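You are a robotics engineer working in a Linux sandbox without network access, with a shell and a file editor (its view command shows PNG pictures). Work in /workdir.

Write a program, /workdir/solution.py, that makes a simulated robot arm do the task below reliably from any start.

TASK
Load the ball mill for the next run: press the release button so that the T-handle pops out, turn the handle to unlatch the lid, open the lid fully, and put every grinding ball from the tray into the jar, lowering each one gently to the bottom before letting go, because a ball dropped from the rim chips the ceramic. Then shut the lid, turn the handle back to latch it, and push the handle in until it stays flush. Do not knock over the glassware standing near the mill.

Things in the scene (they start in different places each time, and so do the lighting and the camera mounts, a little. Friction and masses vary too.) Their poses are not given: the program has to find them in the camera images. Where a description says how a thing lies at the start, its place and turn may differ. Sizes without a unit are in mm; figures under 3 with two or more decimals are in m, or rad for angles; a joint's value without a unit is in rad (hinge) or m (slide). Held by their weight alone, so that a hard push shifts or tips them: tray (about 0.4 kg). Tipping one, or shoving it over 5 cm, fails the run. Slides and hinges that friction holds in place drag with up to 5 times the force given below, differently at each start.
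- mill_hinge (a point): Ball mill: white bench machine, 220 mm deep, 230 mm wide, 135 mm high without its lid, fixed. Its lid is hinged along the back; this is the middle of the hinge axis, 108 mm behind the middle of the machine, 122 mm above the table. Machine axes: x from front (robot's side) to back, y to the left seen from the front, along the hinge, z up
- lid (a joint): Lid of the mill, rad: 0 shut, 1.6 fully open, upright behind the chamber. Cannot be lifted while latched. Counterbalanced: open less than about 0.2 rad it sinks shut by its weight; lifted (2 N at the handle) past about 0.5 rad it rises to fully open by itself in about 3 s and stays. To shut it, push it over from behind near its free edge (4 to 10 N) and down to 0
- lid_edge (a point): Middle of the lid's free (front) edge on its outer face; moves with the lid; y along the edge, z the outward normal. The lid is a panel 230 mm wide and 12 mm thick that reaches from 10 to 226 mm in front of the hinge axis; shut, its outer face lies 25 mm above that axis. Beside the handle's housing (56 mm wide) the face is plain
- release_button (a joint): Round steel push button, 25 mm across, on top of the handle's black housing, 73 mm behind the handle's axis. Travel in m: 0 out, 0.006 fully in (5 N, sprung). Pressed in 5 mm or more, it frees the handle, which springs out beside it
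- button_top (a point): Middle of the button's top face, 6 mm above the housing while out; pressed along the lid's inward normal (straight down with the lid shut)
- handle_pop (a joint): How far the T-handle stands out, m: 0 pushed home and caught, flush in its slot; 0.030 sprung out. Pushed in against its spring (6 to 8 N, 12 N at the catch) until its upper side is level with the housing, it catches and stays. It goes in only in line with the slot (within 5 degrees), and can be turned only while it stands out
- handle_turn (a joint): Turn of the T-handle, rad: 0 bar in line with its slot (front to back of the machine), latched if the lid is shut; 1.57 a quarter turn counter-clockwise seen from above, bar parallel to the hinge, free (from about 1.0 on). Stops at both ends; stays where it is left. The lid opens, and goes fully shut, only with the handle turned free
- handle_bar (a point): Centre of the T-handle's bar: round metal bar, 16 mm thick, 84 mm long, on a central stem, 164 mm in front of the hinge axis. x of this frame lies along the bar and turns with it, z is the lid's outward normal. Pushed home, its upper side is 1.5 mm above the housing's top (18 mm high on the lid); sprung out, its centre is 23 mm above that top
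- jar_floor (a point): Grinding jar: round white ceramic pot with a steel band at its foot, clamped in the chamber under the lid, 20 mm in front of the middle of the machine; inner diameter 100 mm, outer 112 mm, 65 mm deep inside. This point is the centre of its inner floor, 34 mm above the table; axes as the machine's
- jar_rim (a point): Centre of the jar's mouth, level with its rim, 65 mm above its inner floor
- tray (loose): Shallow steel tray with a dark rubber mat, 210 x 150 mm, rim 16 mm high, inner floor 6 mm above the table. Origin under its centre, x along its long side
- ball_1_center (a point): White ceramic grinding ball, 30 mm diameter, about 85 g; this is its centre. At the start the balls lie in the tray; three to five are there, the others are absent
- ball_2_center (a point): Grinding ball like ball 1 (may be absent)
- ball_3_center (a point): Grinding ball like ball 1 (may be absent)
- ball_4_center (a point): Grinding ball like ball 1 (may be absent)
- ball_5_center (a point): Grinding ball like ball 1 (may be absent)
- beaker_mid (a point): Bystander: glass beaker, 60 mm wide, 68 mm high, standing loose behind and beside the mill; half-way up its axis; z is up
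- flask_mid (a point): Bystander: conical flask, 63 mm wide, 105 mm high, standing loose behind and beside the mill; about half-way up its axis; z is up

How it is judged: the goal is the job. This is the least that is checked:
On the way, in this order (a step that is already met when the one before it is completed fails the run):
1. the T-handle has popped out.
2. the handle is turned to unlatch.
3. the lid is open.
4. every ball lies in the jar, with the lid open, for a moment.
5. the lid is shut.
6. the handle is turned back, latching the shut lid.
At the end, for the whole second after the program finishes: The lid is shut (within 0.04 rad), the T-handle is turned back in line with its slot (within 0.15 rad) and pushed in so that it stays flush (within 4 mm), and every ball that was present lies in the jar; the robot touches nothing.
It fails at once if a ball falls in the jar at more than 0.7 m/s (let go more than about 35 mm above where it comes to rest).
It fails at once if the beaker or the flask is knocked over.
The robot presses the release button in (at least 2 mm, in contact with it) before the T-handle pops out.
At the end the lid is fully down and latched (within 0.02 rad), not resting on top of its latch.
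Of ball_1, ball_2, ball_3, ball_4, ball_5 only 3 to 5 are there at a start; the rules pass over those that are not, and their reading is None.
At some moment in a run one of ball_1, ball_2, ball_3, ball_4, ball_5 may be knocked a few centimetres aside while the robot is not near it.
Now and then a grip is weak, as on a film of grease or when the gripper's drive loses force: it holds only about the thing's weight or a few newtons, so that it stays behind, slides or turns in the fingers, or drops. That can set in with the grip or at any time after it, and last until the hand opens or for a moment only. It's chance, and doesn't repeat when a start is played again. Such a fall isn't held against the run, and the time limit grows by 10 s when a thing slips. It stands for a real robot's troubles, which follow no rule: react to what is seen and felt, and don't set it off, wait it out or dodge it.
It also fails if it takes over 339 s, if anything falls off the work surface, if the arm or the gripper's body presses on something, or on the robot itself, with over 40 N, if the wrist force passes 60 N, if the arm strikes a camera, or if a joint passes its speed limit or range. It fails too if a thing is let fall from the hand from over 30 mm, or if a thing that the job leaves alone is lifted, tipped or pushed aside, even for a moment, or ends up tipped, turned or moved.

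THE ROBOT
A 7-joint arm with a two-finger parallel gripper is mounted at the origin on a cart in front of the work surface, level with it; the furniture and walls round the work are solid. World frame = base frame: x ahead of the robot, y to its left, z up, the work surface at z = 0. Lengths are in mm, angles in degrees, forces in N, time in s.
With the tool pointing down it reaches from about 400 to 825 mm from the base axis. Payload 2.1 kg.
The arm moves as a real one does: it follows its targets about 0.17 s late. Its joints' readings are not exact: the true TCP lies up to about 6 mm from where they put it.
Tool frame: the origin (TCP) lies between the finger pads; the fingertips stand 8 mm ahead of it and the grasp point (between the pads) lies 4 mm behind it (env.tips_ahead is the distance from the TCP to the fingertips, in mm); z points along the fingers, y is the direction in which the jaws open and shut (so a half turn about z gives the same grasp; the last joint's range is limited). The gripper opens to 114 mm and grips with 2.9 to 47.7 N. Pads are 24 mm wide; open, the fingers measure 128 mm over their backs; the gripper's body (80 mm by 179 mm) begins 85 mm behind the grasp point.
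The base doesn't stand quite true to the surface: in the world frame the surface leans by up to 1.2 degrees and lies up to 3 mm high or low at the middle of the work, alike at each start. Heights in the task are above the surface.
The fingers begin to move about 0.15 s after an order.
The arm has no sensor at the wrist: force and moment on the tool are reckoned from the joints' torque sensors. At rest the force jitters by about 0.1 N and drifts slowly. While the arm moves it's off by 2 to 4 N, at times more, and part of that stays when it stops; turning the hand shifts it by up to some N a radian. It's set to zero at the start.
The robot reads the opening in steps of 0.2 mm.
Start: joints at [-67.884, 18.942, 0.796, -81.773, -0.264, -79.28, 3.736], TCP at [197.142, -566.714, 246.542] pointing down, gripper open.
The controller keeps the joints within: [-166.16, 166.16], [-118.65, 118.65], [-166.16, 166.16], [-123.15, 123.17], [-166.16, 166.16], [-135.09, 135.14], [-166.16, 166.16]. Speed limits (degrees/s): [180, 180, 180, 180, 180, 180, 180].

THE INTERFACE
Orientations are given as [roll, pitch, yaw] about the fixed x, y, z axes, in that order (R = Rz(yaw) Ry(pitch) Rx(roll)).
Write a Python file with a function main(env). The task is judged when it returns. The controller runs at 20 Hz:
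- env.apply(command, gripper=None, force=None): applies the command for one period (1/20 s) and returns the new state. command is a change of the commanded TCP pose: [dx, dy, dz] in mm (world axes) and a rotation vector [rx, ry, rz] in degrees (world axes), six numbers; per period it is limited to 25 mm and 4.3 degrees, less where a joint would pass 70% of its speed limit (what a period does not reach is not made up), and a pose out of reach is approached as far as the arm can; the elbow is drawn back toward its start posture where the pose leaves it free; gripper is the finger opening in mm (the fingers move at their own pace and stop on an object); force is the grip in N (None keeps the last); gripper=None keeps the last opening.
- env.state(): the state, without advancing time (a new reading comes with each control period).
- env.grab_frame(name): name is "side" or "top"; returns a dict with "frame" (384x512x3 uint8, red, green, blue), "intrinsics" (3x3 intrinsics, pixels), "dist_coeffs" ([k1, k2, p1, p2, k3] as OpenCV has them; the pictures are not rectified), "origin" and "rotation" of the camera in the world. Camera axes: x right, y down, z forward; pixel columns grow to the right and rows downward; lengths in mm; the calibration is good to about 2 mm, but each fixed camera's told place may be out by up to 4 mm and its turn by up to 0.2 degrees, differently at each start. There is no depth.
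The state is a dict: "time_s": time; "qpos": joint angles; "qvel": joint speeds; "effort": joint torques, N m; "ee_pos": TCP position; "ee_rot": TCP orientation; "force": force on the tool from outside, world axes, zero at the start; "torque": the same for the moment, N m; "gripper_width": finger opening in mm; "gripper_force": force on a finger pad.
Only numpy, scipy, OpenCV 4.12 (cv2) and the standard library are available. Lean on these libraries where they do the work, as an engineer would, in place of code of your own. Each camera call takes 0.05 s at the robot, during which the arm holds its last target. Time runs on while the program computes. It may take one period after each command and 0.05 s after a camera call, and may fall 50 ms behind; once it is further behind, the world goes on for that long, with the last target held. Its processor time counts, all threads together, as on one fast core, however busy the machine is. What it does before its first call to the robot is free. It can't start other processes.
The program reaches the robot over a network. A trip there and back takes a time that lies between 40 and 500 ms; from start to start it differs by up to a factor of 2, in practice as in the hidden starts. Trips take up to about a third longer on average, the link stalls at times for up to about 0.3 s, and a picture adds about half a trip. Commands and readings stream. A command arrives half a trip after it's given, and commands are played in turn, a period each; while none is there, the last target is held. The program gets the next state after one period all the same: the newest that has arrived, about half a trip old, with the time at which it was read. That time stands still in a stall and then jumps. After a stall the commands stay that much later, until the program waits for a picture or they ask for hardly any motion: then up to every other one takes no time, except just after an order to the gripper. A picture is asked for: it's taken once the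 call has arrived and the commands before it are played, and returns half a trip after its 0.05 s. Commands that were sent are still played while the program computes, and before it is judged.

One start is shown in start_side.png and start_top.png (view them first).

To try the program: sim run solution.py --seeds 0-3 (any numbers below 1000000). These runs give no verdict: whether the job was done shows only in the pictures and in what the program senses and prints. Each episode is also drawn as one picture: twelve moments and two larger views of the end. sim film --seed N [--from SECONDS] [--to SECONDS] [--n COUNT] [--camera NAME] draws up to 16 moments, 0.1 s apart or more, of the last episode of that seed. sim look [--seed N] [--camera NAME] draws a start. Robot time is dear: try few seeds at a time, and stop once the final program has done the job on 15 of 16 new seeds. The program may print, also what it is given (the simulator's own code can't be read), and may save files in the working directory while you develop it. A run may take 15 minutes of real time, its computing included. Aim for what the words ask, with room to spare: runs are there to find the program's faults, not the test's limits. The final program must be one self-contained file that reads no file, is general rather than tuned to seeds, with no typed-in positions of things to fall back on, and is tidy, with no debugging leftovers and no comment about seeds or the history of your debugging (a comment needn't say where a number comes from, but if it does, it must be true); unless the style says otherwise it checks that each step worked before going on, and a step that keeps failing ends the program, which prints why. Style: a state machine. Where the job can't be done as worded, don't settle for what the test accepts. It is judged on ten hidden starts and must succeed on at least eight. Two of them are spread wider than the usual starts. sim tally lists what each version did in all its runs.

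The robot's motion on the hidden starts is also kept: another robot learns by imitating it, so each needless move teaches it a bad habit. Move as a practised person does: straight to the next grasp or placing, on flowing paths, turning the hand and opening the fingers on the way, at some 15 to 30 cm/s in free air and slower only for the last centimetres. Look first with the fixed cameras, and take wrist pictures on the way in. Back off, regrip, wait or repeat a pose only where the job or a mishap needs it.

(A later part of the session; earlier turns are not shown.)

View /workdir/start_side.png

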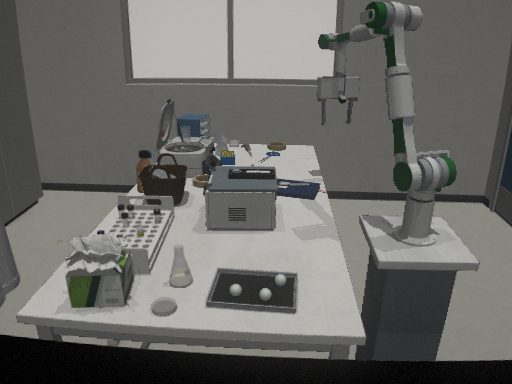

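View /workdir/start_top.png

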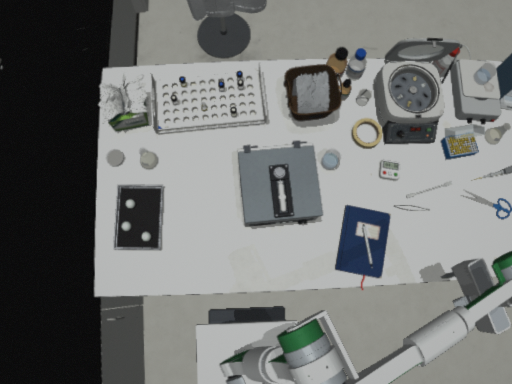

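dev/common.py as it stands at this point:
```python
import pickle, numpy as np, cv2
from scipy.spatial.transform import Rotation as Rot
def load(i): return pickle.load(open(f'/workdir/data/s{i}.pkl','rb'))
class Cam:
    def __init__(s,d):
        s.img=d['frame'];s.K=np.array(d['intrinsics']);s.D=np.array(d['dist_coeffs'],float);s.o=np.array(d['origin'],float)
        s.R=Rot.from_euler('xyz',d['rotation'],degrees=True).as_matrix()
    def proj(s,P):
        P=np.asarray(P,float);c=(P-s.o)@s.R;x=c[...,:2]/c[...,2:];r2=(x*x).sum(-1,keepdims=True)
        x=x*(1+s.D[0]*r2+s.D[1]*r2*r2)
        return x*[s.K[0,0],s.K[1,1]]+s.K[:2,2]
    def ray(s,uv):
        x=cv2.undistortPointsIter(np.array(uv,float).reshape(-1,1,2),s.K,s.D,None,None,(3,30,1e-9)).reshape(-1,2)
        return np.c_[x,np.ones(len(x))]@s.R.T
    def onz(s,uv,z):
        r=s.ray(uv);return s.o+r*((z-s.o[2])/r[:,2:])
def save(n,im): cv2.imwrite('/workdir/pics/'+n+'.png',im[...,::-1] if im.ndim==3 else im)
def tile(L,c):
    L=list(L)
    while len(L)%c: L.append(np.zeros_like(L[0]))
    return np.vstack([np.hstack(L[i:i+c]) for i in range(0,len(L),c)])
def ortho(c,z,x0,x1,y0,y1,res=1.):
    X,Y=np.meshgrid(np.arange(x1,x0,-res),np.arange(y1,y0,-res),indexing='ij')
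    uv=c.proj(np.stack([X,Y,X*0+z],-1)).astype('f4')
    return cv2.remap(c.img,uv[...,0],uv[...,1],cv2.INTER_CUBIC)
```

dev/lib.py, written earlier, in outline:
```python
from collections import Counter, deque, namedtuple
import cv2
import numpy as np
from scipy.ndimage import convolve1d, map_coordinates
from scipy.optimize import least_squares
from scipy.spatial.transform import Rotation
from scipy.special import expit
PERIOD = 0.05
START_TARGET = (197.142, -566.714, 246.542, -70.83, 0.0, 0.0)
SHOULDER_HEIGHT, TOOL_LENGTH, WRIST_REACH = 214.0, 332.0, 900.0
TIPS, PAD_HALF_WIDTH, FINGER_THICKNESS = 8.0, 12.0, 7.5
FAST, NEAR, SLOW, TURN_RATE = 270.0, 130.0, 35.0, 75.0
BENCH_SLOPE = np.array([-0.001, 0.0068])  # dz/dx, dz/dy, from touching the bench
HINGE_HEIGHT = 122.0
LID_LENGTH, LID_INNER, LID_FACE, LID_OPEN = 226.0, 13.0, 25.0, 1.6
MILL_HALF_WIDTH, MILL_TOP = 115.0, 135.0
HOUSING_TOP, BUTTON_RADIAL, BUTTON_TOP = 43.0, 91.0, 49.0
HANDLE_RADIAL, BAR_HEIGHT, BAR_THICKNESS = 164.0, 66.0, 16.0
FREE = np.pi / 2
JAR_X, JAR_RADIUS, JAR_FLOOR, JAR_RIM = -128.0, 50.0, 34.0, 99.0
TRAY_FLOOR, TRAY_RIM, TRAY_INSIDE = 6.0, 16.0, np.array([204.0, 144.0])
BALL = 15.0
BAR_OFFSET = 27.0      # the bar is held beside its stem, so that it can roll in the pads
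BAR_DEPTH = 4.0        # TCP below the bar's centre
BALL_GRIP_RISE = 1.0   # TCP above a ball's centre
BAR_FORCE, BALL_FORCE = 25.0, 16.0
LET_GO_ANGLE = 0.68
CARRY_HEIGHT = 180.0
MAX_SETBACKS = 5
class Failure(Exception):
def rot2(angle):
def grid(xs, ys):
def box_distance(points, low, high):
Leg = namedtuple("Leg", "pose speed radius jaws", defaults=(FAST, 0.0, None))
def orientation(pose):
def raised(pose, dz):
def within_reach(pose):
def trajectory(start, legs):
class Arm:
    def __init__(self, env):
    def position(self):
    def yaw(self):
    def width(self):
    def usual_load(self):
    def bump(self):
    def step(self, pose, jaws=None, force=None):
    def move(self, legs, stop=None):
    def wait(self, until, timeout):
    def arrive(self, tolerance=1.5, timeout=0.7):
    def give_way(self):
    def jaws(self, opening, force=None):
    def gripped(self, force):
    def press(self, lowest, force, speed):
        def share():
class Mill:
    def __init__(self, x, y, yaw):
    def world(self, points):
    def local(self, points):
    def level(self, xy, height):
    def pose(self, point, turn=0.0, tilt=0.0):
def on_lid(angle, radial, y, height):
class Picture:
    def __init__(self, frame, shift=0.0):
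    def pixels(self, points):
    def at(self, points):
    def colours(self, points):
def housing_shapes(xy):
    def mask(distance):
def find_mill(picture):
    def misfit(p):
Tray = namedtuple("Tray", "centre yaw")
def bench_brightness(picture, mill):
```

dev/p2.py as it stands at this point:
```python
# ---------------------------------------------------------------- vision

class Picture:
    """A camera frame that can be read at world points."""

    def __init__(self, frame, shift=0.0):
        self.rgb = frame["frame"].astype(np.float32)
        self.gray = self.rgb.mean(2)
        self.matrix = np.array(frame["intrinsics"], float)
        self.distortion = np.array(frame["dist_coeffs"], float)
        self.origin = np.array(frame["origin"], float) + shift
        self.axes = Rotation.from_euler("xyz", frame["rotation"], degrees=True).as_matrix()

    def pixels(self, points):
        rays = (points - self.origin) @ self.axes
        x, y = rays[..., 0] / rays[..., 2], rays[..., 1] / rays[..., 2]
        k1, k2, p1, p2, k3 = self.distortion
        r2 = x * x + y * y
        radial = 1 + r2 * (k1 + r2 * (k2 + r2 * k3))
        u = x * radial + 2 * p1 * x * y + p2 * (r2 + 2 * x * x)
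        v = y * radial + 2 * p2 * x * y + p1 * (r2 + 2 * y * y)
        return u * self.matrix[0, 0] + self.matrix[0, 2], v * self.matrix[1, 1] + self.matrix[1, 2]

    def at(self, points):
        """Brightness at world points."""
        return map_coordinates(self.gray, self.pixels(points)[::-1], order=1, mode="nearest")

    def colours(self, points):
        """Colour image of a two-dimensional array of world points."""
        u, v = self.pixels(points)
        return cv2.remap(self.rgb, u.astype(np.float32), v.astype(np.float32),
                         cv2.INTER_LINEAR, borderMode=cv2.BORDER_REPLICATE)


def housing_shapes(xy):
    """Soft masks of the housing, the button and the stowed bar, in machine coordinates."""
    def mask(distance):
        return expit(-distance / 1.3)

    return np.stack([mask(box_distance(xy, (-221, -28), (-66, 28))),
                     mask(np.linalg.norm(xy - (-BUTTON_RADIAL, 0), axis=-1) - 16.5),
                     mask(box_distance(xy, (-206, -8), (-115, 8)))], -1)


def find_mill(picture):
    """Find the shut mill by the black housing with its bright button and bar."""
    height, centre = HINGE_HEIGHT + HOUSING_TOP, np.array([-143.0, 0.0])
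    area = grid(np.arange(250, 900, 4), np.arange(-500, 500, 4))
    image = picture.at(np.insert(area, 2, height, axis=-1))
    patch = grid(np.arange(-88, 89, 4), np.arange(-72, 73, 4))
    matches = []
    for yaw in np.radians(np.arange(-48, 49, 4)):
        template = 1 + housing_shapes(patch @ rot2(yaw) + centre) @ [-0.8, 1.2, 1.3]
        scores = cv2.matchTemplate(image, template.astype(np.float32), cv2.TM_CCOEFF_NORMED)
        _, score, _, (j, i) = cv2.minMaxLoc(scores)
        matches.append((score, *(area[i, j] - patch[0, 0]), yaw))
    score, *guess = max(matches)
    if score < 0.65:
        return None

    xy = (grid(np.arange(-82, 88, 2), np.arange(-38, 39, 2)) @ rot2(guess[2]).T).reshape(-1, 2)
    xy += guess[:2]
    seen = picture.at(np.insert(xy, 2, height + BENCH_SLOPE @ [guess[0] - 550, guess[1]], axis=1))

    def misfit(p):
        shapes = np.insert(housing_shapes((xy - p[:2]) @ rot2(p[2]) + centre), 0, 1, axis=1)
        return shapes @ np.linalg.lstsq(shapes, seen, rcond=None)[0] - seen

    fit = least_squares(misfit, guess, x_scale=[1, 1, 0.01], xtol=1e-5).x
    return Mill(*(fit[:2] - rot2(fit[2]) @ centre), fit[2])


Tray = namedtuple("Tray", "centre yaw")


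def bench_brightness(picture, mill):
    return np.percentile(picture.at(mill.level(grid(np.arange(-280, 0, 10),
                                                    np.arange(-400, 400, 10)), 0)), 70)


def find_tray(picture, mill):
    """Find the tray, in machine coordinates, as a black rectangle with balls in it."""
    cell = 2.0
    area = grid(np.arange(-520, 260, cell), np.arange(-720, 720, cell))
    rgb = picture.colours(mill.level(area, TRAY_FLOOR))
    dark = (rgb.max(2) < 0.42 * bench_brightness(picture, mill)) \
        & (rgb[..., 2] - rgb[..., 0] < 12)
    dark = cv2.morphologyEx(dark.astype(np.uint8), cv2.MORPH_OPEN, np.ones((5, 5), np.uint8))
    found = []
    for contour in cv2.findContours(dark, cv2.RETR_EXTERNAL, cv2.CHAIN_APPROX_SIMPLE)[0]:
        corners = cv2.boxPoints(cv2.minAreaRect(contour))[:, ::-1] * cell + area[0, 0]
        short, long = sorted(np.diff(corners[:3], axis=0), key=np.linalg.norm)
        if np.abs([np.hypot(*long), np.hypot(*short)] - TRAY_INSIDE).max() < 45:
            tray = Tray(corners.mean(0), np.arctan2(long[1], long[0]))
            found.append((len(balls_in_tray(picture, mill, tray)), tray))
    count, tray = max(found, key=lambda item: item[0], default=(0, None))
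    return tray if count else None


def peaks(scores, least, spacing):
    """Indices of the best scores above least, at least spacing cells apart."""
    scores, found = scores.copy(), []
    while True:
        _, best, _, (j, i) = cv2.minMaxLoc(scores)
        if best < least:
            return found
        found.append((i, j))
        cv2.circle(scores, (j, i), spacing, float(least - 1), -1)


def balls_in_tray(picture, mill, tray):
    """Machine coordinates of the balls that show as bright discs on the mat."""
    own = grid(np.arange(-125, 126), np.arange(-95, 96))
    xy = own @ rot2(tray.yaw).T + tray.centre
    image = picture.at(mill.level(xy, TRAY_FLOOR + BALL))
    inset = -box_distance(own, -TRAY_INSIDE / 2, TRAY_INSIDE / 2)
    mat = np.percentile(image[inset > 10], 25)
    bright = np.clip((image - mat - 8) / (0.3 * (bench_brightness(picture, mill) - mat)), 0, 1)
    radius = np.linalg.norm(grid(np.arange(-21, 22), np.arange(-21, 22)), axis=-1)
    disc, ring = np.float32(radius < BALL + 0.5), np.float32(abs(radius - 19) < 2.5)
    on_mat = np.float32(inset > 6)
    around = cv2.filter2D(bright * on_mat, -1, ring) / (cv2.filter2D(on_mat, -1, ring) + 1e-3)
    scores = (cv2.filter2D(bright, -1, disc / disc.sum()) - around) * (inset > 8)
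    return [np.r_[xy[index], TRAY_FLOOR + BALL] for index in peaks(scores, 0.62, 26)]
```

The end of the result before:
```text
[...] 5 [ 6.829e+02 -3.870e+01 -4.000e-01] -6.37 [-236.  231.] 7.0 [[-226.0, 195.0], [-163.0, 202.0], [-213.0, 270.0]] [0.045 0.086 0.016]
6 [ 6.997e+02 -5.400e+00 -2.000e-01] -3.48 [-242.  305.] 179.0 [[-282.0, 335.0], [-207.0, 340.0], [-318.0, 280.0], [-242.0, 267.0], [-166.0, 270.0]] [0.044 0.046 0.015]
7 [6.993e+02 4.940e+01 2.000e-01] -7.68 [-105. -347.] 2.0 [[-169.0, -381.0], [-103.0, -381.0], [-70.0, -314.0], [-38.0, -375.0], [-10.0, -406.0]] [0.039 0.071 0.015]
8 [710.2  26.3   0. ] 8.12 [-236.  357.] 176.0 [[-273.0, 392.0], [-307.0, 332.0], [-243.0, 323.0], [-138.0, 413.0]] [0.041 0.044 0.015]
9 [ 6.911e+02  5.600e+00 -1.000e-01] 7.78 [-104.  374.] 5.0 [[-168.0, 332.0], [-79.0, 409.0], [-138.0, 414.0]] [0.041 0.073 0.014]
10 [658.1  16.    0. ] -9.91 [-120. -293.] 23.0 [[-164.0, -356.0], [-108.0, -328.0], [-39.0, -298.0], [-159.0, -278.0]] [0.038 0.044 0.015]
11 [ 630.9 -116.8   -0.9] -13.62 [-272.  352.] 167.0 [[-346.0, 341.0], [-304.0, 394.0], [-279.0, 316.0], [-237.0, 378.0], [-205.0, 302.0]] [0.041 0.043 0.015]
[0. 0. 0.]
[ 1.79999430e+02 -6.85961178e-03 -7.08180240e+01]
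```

```bash
cd /workdir/dev; python3 -c "
from common import *
from lib import *
ims=[];acc=[]
for i in range(12):
  p=Picture(load(i)['top']);m=find_mill(p);tr=find_tray(p,m);b=balls_in_tray(p,m,tr)
  own=grid(np.arange(-125,126,.66),np.arange(-95,96,.66));im=p.colours(m.level(own@rot2(tr.yaw).T+tr.centre,21)).astype('u1').copy()
  f=lambda q:(int((q[1]+95)/.66),int((q[0]+125)/.66))
  cv2.rectangle(im,f(-TRAY_INSIDE/2),f(TRAY_INSIDE/2),(255,0,0))
  for x in b: cv2.circle(im,f((x[:2]-tr.centre)@rot2(tr.yaw)),23,(0,255,0))
  ims.append(im);acc.append(p.at(m.level(grid(np.arange(20,-250,-.5),np.arange(130,-130,-.5)),147)))
save('t',tile(ims,4))
a=np.mean(acc,0)
for row in (100,250,450): 
  r=np.abs(np.gradient(a[row]));print([130-.5*(np.arange(520)[s]*r[s]**2).sum()/(r[s]**2).sum() for s in (slice(15,45),slice(475,505))])
for c in (130,400):
  r=np.abs(np.gradient(a[:,c]));print([20-.5*(np.arange(540)[s]*r[s]**2).sum()/(r[s]**2).sum() for s in (slice(52,75),slice(480,500))])
"
```

View /workdir/pics/t.png

```text
[np.float64(116.60373188124248), np.float64(-114.71861612239906)]
[np.float64(116.66934887446484), np.float64(-114.77502593642592)]
[np.float64(116.46717128598644), np.float64(-114.91424573269958)]
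[np.float64(-10.099424082214846), np.float64(-225.09786125083278)]
[np.float64(-15.494762512267528), np.float64(-225.07039312561974)]
```

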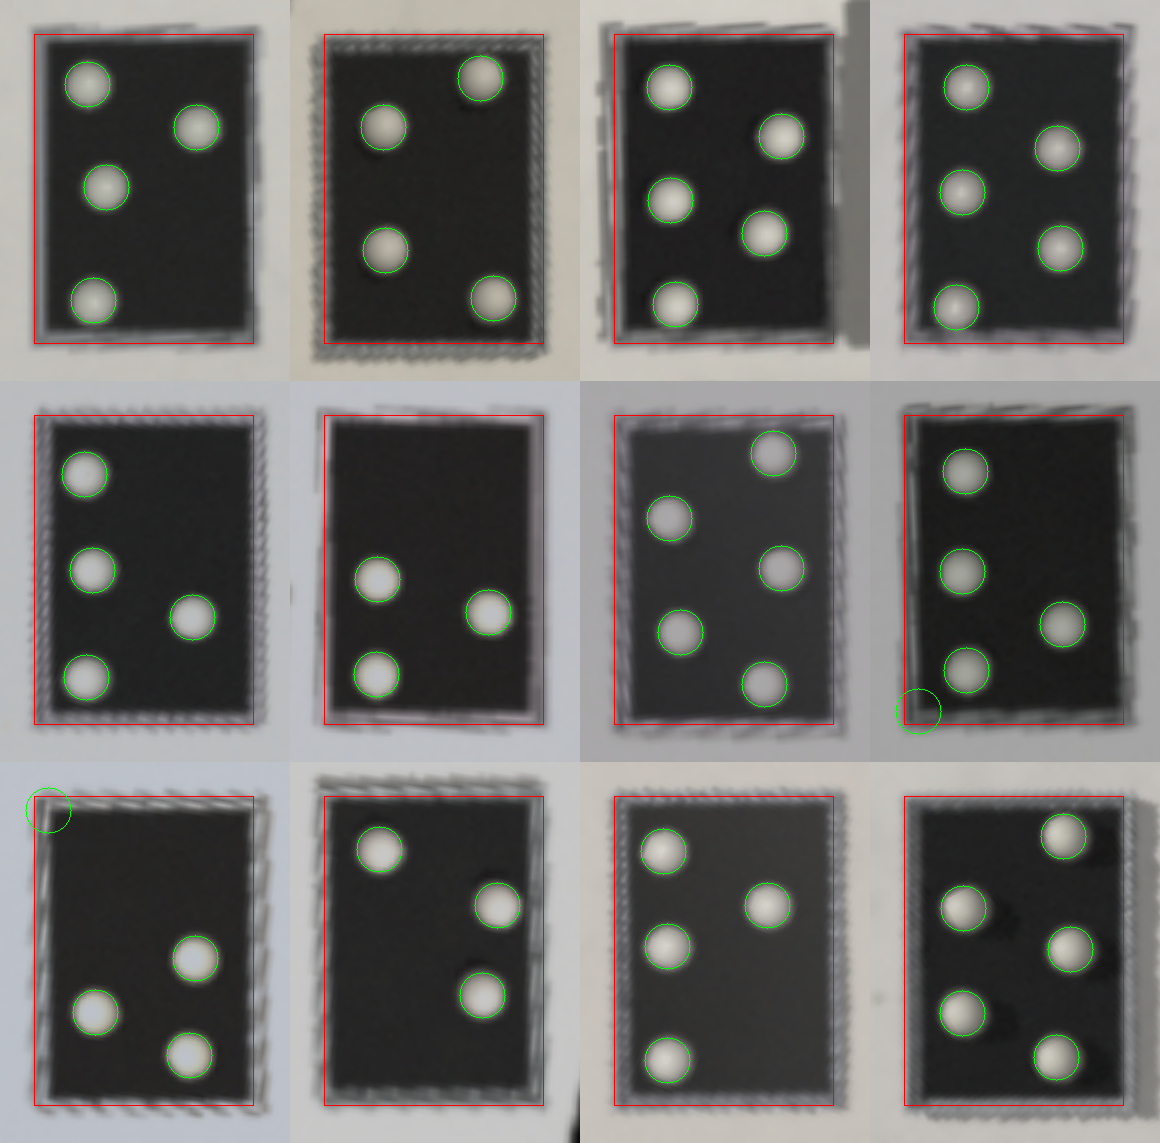

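```bash
cd /workdir/dev; python3 - <<'E'
s=open('p2.py').read()
s=s.replace('''    scores = (cv2.filter2D(bright, -1, disc / disc.sum()) - around) * (inset > 8)
''','''    gaps = 1 - cv2.filter2D(bright, -1, disc / disc.sum())
    scores = (1 - 2 * gaps - around) * (inset > 10)
''').replace("peaks(scores, 0.62, 26)","peaks(scores, 0.58, 26)")
a=s.index("    dark = (rgb.max(2)");b=s.index("    count, tray = max")
s=s[:a]+'''    level = rgb.max(2) / bench_brightness(picture, mill)
    kernel = np.ones((5, 5), np.uint8)
    dark = np.uint8((level < 0.45) & (rgb[..., 2] - rgb[..., 0] < 12))
    _, labels, stats, _ = cv2.connectedComponentsWithStats(
        cv2.morphologyEx(dark, cv2.MORPH_OPEN, kernel))
    found = []
    for label in np.flatnonzero(stats[1:, cv2.CC_STAT_AREA] > 10000 / cell ** 2) + 1:
        blob = labels == label
        mat = np.uint8(blob & (level < np.median(level[blob]) + 0.1))
        contours, _ = cv2.findContours(cv2.morphologyEx(mat, cv2.MORPH_OPEN, kernel),
                                       cv2.RETR_EXTERNAL, cv2.CHAIN_APPROX_SIMPLE)
        if not contours:
            continue
        box = cv2.minAreaRect(max(contours, key=cv2.contourArea))
        corners = cv2.boxPoints(box)[:, ::-1] * cell + area[0, 0]
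        short, long = sorted(np.diff(corners[:3], axis=0), key=np.linalg.norm)
        if np.abs([np.hypot(*long), np.hypot(*short)] - TRAY_INSIDE).max() < 45:
            tray = Tray(corners.mean(0), np.arctan2(long[1], long[0]))
            found.append((len(balls_in_tray(picture, mill, tray)), tray))
'''+s[b:]
open('p2.py','w').write(s)
E
sed -i 's/-70.83/-70.818/' p1.py
cat p1.py p2.py > lib.py; python3 -c "
from common import *
import lib
from lib import *
pk=lib.peaks
def pp(s,l,sp):
    print('   ',[round(float(s[i]),2) for i in pk(s,.2,sp)]);return pk(s,l,sp)
lib.peaks=pp
for i in range(12):
  p=Picture(load(i)['top']);m=find_mill(p);tr=find_tray(p,m);print(i,tr)
"; cat p1.py p2.py p3.py logwrap.py > r.py; cd ..; sim run dev/r.py --seeds 2,6
```

```text
    [0.91, 0.91, 0.9, 0.79]
0 Tray(centre=array([-144.49996948, -333.5       ]), yaw=np.float64(0.1973953714697807))
    [0.92, 0.92, 0.9, 0.79]
1 Tray(centre=array([-332.22283554, -284.13214111]), yaw=np.float64(2.524401379748097))
    [0.91, 0.89, 0.89, 0.88, 0.74]
2 Tray(centre=array([ -79.08984375, -256.94377899]), yaw=np.float64(0.11614178263582267))
    [0.9, 0.9, 0.9, 0.89, 0.77]
    [0.41, 0.39, 0.38, 0.32, 0.31, 0.25, 0.25, 0.22]
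3 Tray(centre=array([-115.75918579, -352.6182251 ]), yaw=np.float64(0.04283068747467492))
    [0.91, 0.91, 0.9, 0.87]
4 Tray(centre=array([-121.55487061, -328.02389526]), yaw=np.float64(0.41012748182655856))
    [0.93, 0.91, 0.9, 0.24]
    [0.29, 0.23, 0.23, 0.22]
5 Tray(centre=array([-236.56921387,  230.55397034]), yaw=np.float64(0.12435531410256609))
    [0.93, 0.93, 0.92, 0.91, 0.74, 0.2]
6 Tray(centre=array([-241.90283585,  304.66465759]), yaw=np.float64(3.120762638263125))
    [0.91, 0.91, 0.9, 0.9, 0.25]
    [0.45, 0.37, 0.33, 0.32, 0.3, 0.28, 0.25, 0.25, 0.23, 0.22, 0.21]
7 Tray(centre=array([-105.61901855, -347.19158936]), yaw=np.float64(0.046477931551155025))
    [0.91, 0.91, 0.9, 0.27]
    [0.8, 0.41, 0.35, 0.35, 0.29, 0.28, 0.26, 0.23]
8 Tray(centre=array([-235.46655273,  356.70132446]), yaw=np.float64(3.0676536869855764))
    [0.9, 0.88, 0.84, 0.22]
    [0.52, 0.3, 0.29, 0.24, 0.22, 0.21]
9 Tray(centre=array([-105.39342499,  374.32788086]), yaw=np.float64(0.09065980009062931))
    [0.93, 0.92, 0.9, 0.89]
10 Tray(centre=array([-119.73187256, -292.88208771]), yaw=np.float64(0.4145066821736143))
    [0.9, 0.9, 0.89, 0.89, 0.84]
11 Tray(centre=array([-272.17609024,  351.35461426]), yaw=np.float64(2.9168810040221613))
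seed 2: ran (74.54 s, 0.13 s of it while the program computed)
  peaks (forces smoothed over 0.04 s; joint_speed as a share of its limit): {'wrist_N': 32.4, 'joint_speed': 0.52}
  printed:
    True
    corr 2 1.4
    15.708
    corr 1 -4.3
    corr 0 -3.6
    ball [-141.6 -299.5   21. ] 28.968 [ 0.  -0.1  0.9]
    placed 19.9 [ 0.1 -0.  -0.3] 28.968
    ball [-117.4 -222.1   21. ] 28.968 [ 0.1 -0.1  1.1]
    placed 28.3583 [-0.5 -0.1  0.2] 28.968
    ball [ -68.2 -289.9   21. ] 28.968 [ 0.1 -0.2  1.1]
    placed 37.8917 [-4.3  2.3  3.9] 29.172
    ball [ -52.5 -225.7   21. ] 28.968 [ 0.1 -0.2  1.1]
    placed 46.7417 [-6.6  2.2  0.5] 28.968
    ball [  -0.  -278.9   21. ] 0.408 [-0.   0.   0.8]
    placed 55.4083 [-0.1  0.7  0.2] 0.408
    True [-198.4   67.8  154.6]
    15.708 [-164.30996188    0.79657439]
    0.0854258220184807 15.708
    True [-164.3    0.3  180.4]
    [0.47540716 2.82476976 6.91567663]
    /workdir/data/run_18085435272.pkl
seed 6: ran (80.0 s, 0.12 s of it while the program computed)
  peaks (forces smoothed over 0.04 s; joint_speed as a share of its limit): {'wrist_N': 47.46, 'joint_speed': 0.52}
  printed:
    True
    corr 2 1.4
    15.708
    corr 1 -1.9
    corr 0 -1.2
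    ball [-282.3  334.5   21. ] 28.968 [-0.3 -0.5  1.1]
    placed 21.1917 [ 0.2 -0.8 -0.7] 28.968
    ball [-207.2  339.9   21. ] 28.968 [-0.4 -0.6  1.1]
    placed 30.8417 [-6.1  0.4  5.3] 28.968
    ball [-241.7  266.7   21. ] 28.968 [-0.3 -0.4  1.1]
    placed 40.2083 [-6.2  2.4  9. ] 28.968
    ball [-277.8  358.4   21. ] 29.988 [-0.6  0.7  1.1]
    placed 50.2833 [-16.8   2.7  17. ] 29.172
    ball [-159.8  308.    21. ] 28.968 [-0.5 -0.7  1.2]
    placed 58.9167 [-1.8 -0.1 -0.7] 28.968
    True [-198.9   67.7  154.6]
    15.708 [-1.64372256e+02  5.62451807e-02]
    0.07990445194162588 15.708
    True [-1.64e+02 -1.00e-01  1.71e+02]
    [-6.02233111 -0.04775566 -0.45442805]
    /workdir/data/run_18084097071.pkl
seed 2 drawn, picture: /workdir/pics/film_16_2.png
seed 6 drawn, picture: /workdir/pics/film_16_6.png
2 run
```

```bash
cd /workdir/dev; cat >> common.py <<'E'
np.set_printoptions(precision=1,suppress=True,linewidth=220)
def run(n): return pickle.load(open(f'/workdir/data/run_{n}.pkl','rb'))
def dump(L,t0,t1,k=2):
    for i,l in enumerate(L):
        if i%k==0 and t0<l['time_s']<t1: print(i,round(l['time_s'],2),l['cp'],l['ee_pos']-l['cp'],l['force'],round(l['ee_rot'][2],1),round(l['gripper_width'],1),round(l['gripper_force'],1),l['g'])
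E
python3 -c "
from common import *
from lib import *
J=[];F=[]
for n in (18085435272,18084097071):
  L,P=run(n);m=find_mill(Picture(P[0]))
  for p in P[1::2]:
    J.append(Picture(p).colours(m.level(grid(np.arange(-128+75,-128-75,-.6),np.arange(75,-75,-.6)),49)).astype('u1'))
  F+=[p['frame'][100:290,100:400] for p in P[1:11]]
save('t',tile(J,6));save('s',tile(F,5))
L,P=run(18085435272);dump(L,67,75,3)
L,P=run(18084097071);dump(L,47,52,3);dump(L,74,80,3)
"
```

View /workdir/pics/t.png

View /workdir/pics/s.png

View /workdir/pics/film_16_2.png

```text
1230 67.17 [512.4   4.8 185.5] [ 0.9  4.2 -0.5] [2. 5. 4.] -5.3 15.7 28.0 None
1233 67.33 [512.4   4.8 185.5] [ 0.6  1.7 -0.5] [2.6 4.  4.2] -10.6 15.7 28.1 None
1236 67.46 [512.4   4.8 185.5] [ 0.4  0.9 -0.5] [0.9 4.3 4.4] -12.2 15.7 28.1 26
1239 67.62 [512.4   4.8 185.5] [ 0.4  0.6 -0.8] [0.4 4.2 4.7] -12.8 15.7 28.0 None
1242 67.77 [512.4   4.8 185.5] [ 0.4  0.6 -0.9] [-0.5  4.   4.3] -12.9 15.7 28.0 None
1245 67.92 [512.4   4.8 185.5] [-1.2 -1.7 -1.4] [ 0.   2.1 -0.1] -13.5 22.6 0.0 None
1248 68.07 [512.4   4.8 189.2] [-1.7 -3.5 -4.7] [ 0.2  2.3 -0.4] -13.6 25.9 0.1 None
1251 68.21 [511.8   4.9 204.4] [ -0.2  -2.  -19.4] [-0.3  1.9 -0.2] -13.3 25.9 0.0 None
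1254 68.38 [506.7   6.1 215.5] [  6.3  -0.3 -29.5] [ 0.6  1.8 -0.6] -13.0 25.9 0.0 None
1257 68.53 [498.2   8.  216.4] [ 10.5  -3.  -23.8] [-0.2  1.2 -1.3] -13.0 25.9 0.0 None
1260 68.67 [489.9   9.9 215.8] [21.  -4.5 -9.3] [ 0.5  2.2 -0. ] -13.0 25.9 0.0 None
1263 68.83 [486.3  10.7 215.6] [19.2 -4.1  0.7] [ 1.2  1.5 -1. ] -12.7 11.4 0.0 None
1266 68.97 [486.1  10.8 215.5] [11.1 -3.1  1.8] [ 0.9  0.6 -0.1] -12.5 0.6 0.0 None
1269 69.11 [486.1  10.8 212.9] [ 2.9 -1.6  3.6] [0.7 1.5 0.2] -12.2 0.4 0.0 None
1272 69.28 [486.1  10.8 206.6] [-0.2 -0.3  9.3] [0.7 1.7 0.2] -12.0 0.4 0.0 None
1275 69.39 [486.1  10.8 199.8] [-0.3  0.8 15.4] [-0.6  1.2  1.1] -11.9 0.4 0.0 None
1278 69.57 [486.1  10.8 193.1] [-0.1  0.8 18.8] [-0.6  1.5 -0.2] -11.9 0.4 0.0 None
1281 69.67 [486.1  10.8 186.7] [-0.1  0.5 21.8] [-0.6  2.   0.9] -11.9 0.4 0.0 None
1284 69.87 [486.1  10.8 183.7] [-0.1  0.3 16.6] [-1.7  1.9  6.2] -12.0 0.4 2.7 None
1287 70.03 [486.1  10.8 183.1] [-0.1  0.4 10.8] [-2.   1.8  6.7] -12.0 0.4 2.9 None
1290 70.18 [486.1  10.8 181.6] [-0.1  0.4  6.8] [-2.1  2.8  7.1] -12.0 0.4 3.0 None
1293 70.32 [486.1  10.8 180.2] [-0.1  0.4  6.1] [-2.   2.9  7.6] -12.0 0.4 3.0 None
1296 70.47 [486.1  10.8 178.9] [-0.1  0.4  6.2] [-2.6  3.   8.8] -11.9 0.4 3.6 None
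1299 70.61 [486.1  10.8 177.8] [-0.2  0.4  6.6] [-2.4  2.5 11.9] -12.0 0.4 5.0 None
1302 70.78 [486.1  10.8 177.1] [-0.3  0.5  6.8] [-4.1  2.5 15.8] -12.0 0.4 6.8 None
1305 70.92 [486.1  10.8 176.5] [-0.2  0.5  6. ] [-3.9  2.4 14.9] -12.0 0.4 6.2 None
1308 71.08 [486.1  10.8 175.9] [-0.3  0.5  6.1] [-4.2  2.1 16.3] -12.0 0.4 7.2 None
1311 71.22 [486.1  10.8 176.2] [-0.3  0.5  5.5] [-4.9  2.6 18. ] -12.0 0.4 8.1 None
1314 71.37 [486.1  10.8 181.8] [-0.3  0.5 -0.2] [-6.1  2.7 20. ] -12.0 0.4 9.0 None
1317 71.53 [486.1  10.8 188.9] [-0.1  0.5 -9. ] [-3.   2.2 11.1] -12.1 0.4 4.9 None
1320 71.67 [486.1  10.8 190.6] [ -0.1   0.5 -11.4] [-1.7  3.1  8.5] -12.0 0.4 3.4 None
1323 71.83 [486.1  10.8 190.6] [-0.1  0.5 -8.6] [-0.6  2.2  6.2] -12.1 0.4 3.2 None
1326 71.97 [486.1  10.8 190.6] [-0.1  0.4 -3.8] [0.  2.3 5.7] -12.1 0.4 3.0 None
1329 72.12 [486.1  10.8 190.6] [-0.1  0.4 -2.1] [0.3 2.8 6.2] -12.1 0.4 3.1 None
1332 72.27 [486.1  10.8 190.6] [-0.1  0.4 -1.8] [0.3 2.9 6.9] -12.1 0.4 3.1 None
1335 72.42 [486.1  10.8 191. ] [-0.1  0.4 -2.2] [0.2 3.3 6.8] -12.1 0.4 3.1 None
1338 72.58 [486.1  10.8 206.7] [ -0.1   0.4 -17.8] [0.4 3.2 6.6] -12.1 0.4 3.1 None
1341 72.72 [486.1  10.8 243.1] [ -0.1   0.4 -54.1] [0.5 3.3 6.6] -12.1 0.4 3.1 None
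1344 72.88 [486.1  10.8 263.8] [ -0.1   0.4 -71.4] [0.1 2.4 3.9] -12.1 0.4 2.5 None
855 47.12 [527.7  65.4 181.7] [-32.  122.9   2. ] [-6.5 -1.  -1.1] -3.0 29.0 16.0 None
858 47.27 [538.   28.9 175.5] [-31.9 122.5   8.2] [-5.8 -1.7 -1.9] -2.9 29.0 16.0 None
861 47.43 [543.8   8.1 159.6] [-28.1  99.1  23.7] [-5.7 -0.8 -0.4] -2.9 29.0 16.0 None
864 47.57 [545.5   2.3 141.1] [-21.7  70.1  41.4] [-6.4 -1.1 -0.2] -2.9 29.0 16.0 None
867 47.73 [545.8   1.3 121.7] [-10.5  32.6  54.5] [-6.8  0.7  0.7] -3.1 29.0 16.0 None
870 47.88 [545.8   1.4 102.2] [-1.9  9.9 61.5] [-7.3 -1.1  0.4] -3.3 29.0 16.0 None
873 47.93 [545.8   1.5  84.5] [ 0.3  5.  72.4] [-5.8 -2.1  1. ] -3.4 29.0 16.0 None
876 48.18 [545.8   1.6  75.2] [ 0.5  0.1 48.1] [-5.9 -1.1  0.7] -3.4 29.0 16.0 None
879 48.33 [545.7   1.6  69.8] [-0.3  0.2 41.9] [-7.2 -0.  -0. ] -3.4 29.0 16.0 None
882 48.48 [545.7   1.7  64.6] [ 0.9  1.1 39.1] [-7.3  0.6  0.2] -3.3 29.0 16.0 None
885 48.62 [545.7   1.7  59.3] [ 0.2  1.1 30.6] [-6.3 -0.3  0.3] -3.3 29.0 16.0 None
888 48.78 [546.2   1.7  54.4] [-0.6  0.4 23.1] [-6.9 -1.6 -0.1] -3.4 29.0 16.0 None
891 48.93 [550.5   1.4  52.3] [-4.7  0.5 18.9] [-5.4 -1.5 -1.3] -3.5 29.0 16.0 None
894 49.08 [557.1   1.   52. ] [-12.8   0.7  14.2] [-6.5 -0.1 -0.7] -3.5 29.0 16.0 None
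897 49.23 [563.9   0.6  51.7] [-20.5   1.8   8.9] [-9.1 -0.9  1.7] -3.5 29.0 16.0 None
900 49.38 [569.3   0.3  51.5] [-25.1   1.8   3.9] [-9.5  0.3  0.6] -3.8 29.0 16.0 None
903 49.53 [570.7   0.2  51.4] [-23.8   1.3   0.5] [-10.2  -0.7   4.4] -3.7 29.0 16.0 None
906 49.65 [570.7   0.2  51.4] [-20.7   0.3   0.4] [-15.2  -0.1   8.5] -3.8 29.0 18.1 None
909 49.83 [570.7   0.2  51.4] [-19.9   0.2   0.2] [-25.6   2.   19.5] -4.0 29.2 20.8 None
912 49.98 [570.7   0.2  51.4] [-19.2   0.    0.1] [-31.8   2.6  25.5] -4.2 29.2 23.2 None
915 50.12 [570.7   0.2  51.4] [-18.8  -0.2  -0.1] [-33.5   3.2  26.8] -4.3 29.2 24.9 None
918 50.28 [570.7   0.2  51.4] [-18.6  -0.4  -0.2] [-33.8   3.1  27.6] -4.3 29.2 25.4 None
921 51.08 [570.7   0.2  52.2] [-0.6 -7.2 -1.3] [-9.  -3.6  0.2] -3.2 33.9 2.0 None
924 51.25 [570.7   0.2  59.6] [-0.5 -7.5 -8.3] [-8.2 -2.9 -1.2] -4.0 34.1 1.5 None
927 51.39 [570.7   0.2  76.9] [ -1.   -6.8 -25.7] [-8.5 -4.8 -0.8] -3.9 33.9 2.5 None
930 51.54 [570.7   0.1 111.9] [ -2.3  -5.9 -60.4] [-8.9 -5.8 -1.2] -3.8 33.9 3.0 None
933 51.7 [570.5   5.7 150.8] [ -3.  -10.8 -91.2] [-9.2 -5.9 -0.7] -3.7 33.9 3.0 None
936 51.84 [569.5  31.3 176. ] [  1.6 -30.8 -99. ] [-6.3 -3.1 -0.1] -3.7 34.1 0.0 None
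1350 74.05 [534.9   1.4 183.5] [-0.   0.  14.6] [-7.8 -0.2  6.6] -3.5 0.4 2.9 None
1353 74.17 [534.9   1.4 181.9] [-0.   0.1 11. ] [-9.   0.1  7.9] -3.5 0.4 3.1 None
1356 74.34 [534.9   1.4 180.6] [-0.   0.1  7.1] [-8.5  0.5  7.5] -3.5 0.4 3.1 None
1359 74.48 [534.9   1.4 179.1] [-0.   0.1  7. ] [-8.9  0.3  7.4] -3.5 0.4 3.1 None
1362 74.65 [534.9   1.4 177.7] [-0.1  0.1  7.2] [-9.2  0.5  9.3] -3.5 0.4 4.0 None
1365 74.78 [534.9   1.4 176.6] [-0.1  0.1  7.7] [-9.6 -0.7 11.4] -3.5 0.4 5.1 None
1368 74.93 [534.9   1.4 175.8] [-0.2  0.1  7.6] [-10.   -0.9  11.4] -3.6 0.4 5.6 None
1371 75.08 [534.9   1.4 175. ] [-0.2  0.1  7.7] [-10.8  -1.   14.9] -3.6 0.4 6.9 None
1374 75.22 [534.9   1.4 174.4] [-0.1  0.1  7.7] [-10.4  -1.1  12.9] -3.5 0.4 5.9 None
1377 75.37 [534.9   1.4 173.7] [-0.1  0.1  6.6] [-10.3  -0.6  10.9] -3.5 0.4 5.2 None
1380 75.54 [534.9   1.4 172.4] [-0.   0.1  5.4] [-8.9 -0.5  6.7] -3.5 0.4 2.9 None
1383 75.69 [534.9   1.4 170.9] [-0.   0.2  6. ] [-9.4 -0.1  7.1] -3.5 0.4 3.1 None
1386 75.84 [534.9   1.4 169.3] [0.  0.2 6.6] [-8.5 -0.4  6. ] -3.5 0.4 2.7 None
1389 75.99 [534.9   1.4 167.8] [0.  0.2 7.4] [-8.5  0.1  7.2] -3.5 0.4 3.6 None
1392 76.15 [534.9   1.4 166.4] [0.  0.2 7.5] [-8.4  0.   7.8] -3.5 0.4 3.6 None
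1395 76.29 [534.9   1.4 165.1] [-0.   0.2  7.8] [-9.1  0.2 10.5] -3.5 0.4 4.9 None
1398 76.42 [534.9   1.4 164.2] [-0.   0.2  8.4] [-10.5   0.4  14.1] -3.5 0.4 6.6 None
1401 76.6 [534.9   1.4 163.9] [-0.   0.2  8.5] [-12.    0.4  19.3] -3.6 0.4 9.0 None
1404 76.72 [534.9   1.4 167.4] [-0.   0.2  4.8] [-13.6   0.9  22.1] -3.6 0.4 10.4 None
1407 76.9 [534.9   1.4 175.8] [-0.   0.1 -3.7] [-14.1   0.9  25. ] -3.6 0.4 11.8 None
1410 77.04 [534.9   1.4 184.6] [ -0.    0.1 -12.6] [-14.5   0.8  26.1] -3.6 0.4 12.2 None
1413 77.18 [534.9   1.4 189.9] [ -0.    0.1 -17.6] [-11.8  -0.3  19.3] -3.6 0.4 9.4 None
1416 77.34 [534.9   1.4 190.5] [ -0.1   0.2 -16.3] [-6.1 -1.8  5.8] -3.7 0.4 3.1 None
1419 77.47 [534.9   1.4 190.5] [ -0.1   0.1 -12.4] [-6.1 -0.2 -1.6] -3.9 0.4 0.0 None
1422 77.64 [534.9   1.4 190.5] [-0.7 -0.1 -4.3] [-6.5 -0.6 -1.1] -3.7 0.4 0.0 None
1425 77.8 [534.9   1.4 190.5] [ 0.3 -0.  -1.4] [-6.  -0.  -0.5] -3.6 0.4 0.0 None
1428 77.92 [534.9   1.4 198.2] [ 0.1 -0.  -8.4] [-5.9 -0.8 -0.1] -3.5 0.4 0.0 None
1431 78.1 [534.9   1.4 230.7] [  0.1  -0.  -40.5] [-5.2 -0.7 -0.1] -3.5 0.4 0.0 None
1434 78.25 [534.9   1.4 260. ] [ -0.1   0.  -69.1] [-5.5 -1.  -0.5] -3.5 0.4 0.0 None
1437 78.4 [534.9   1.4 265.5] [ -0.5   0.  -64.2] [-6.3 -0.4 -1.3] -3.5 0.4 0.0 None
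```

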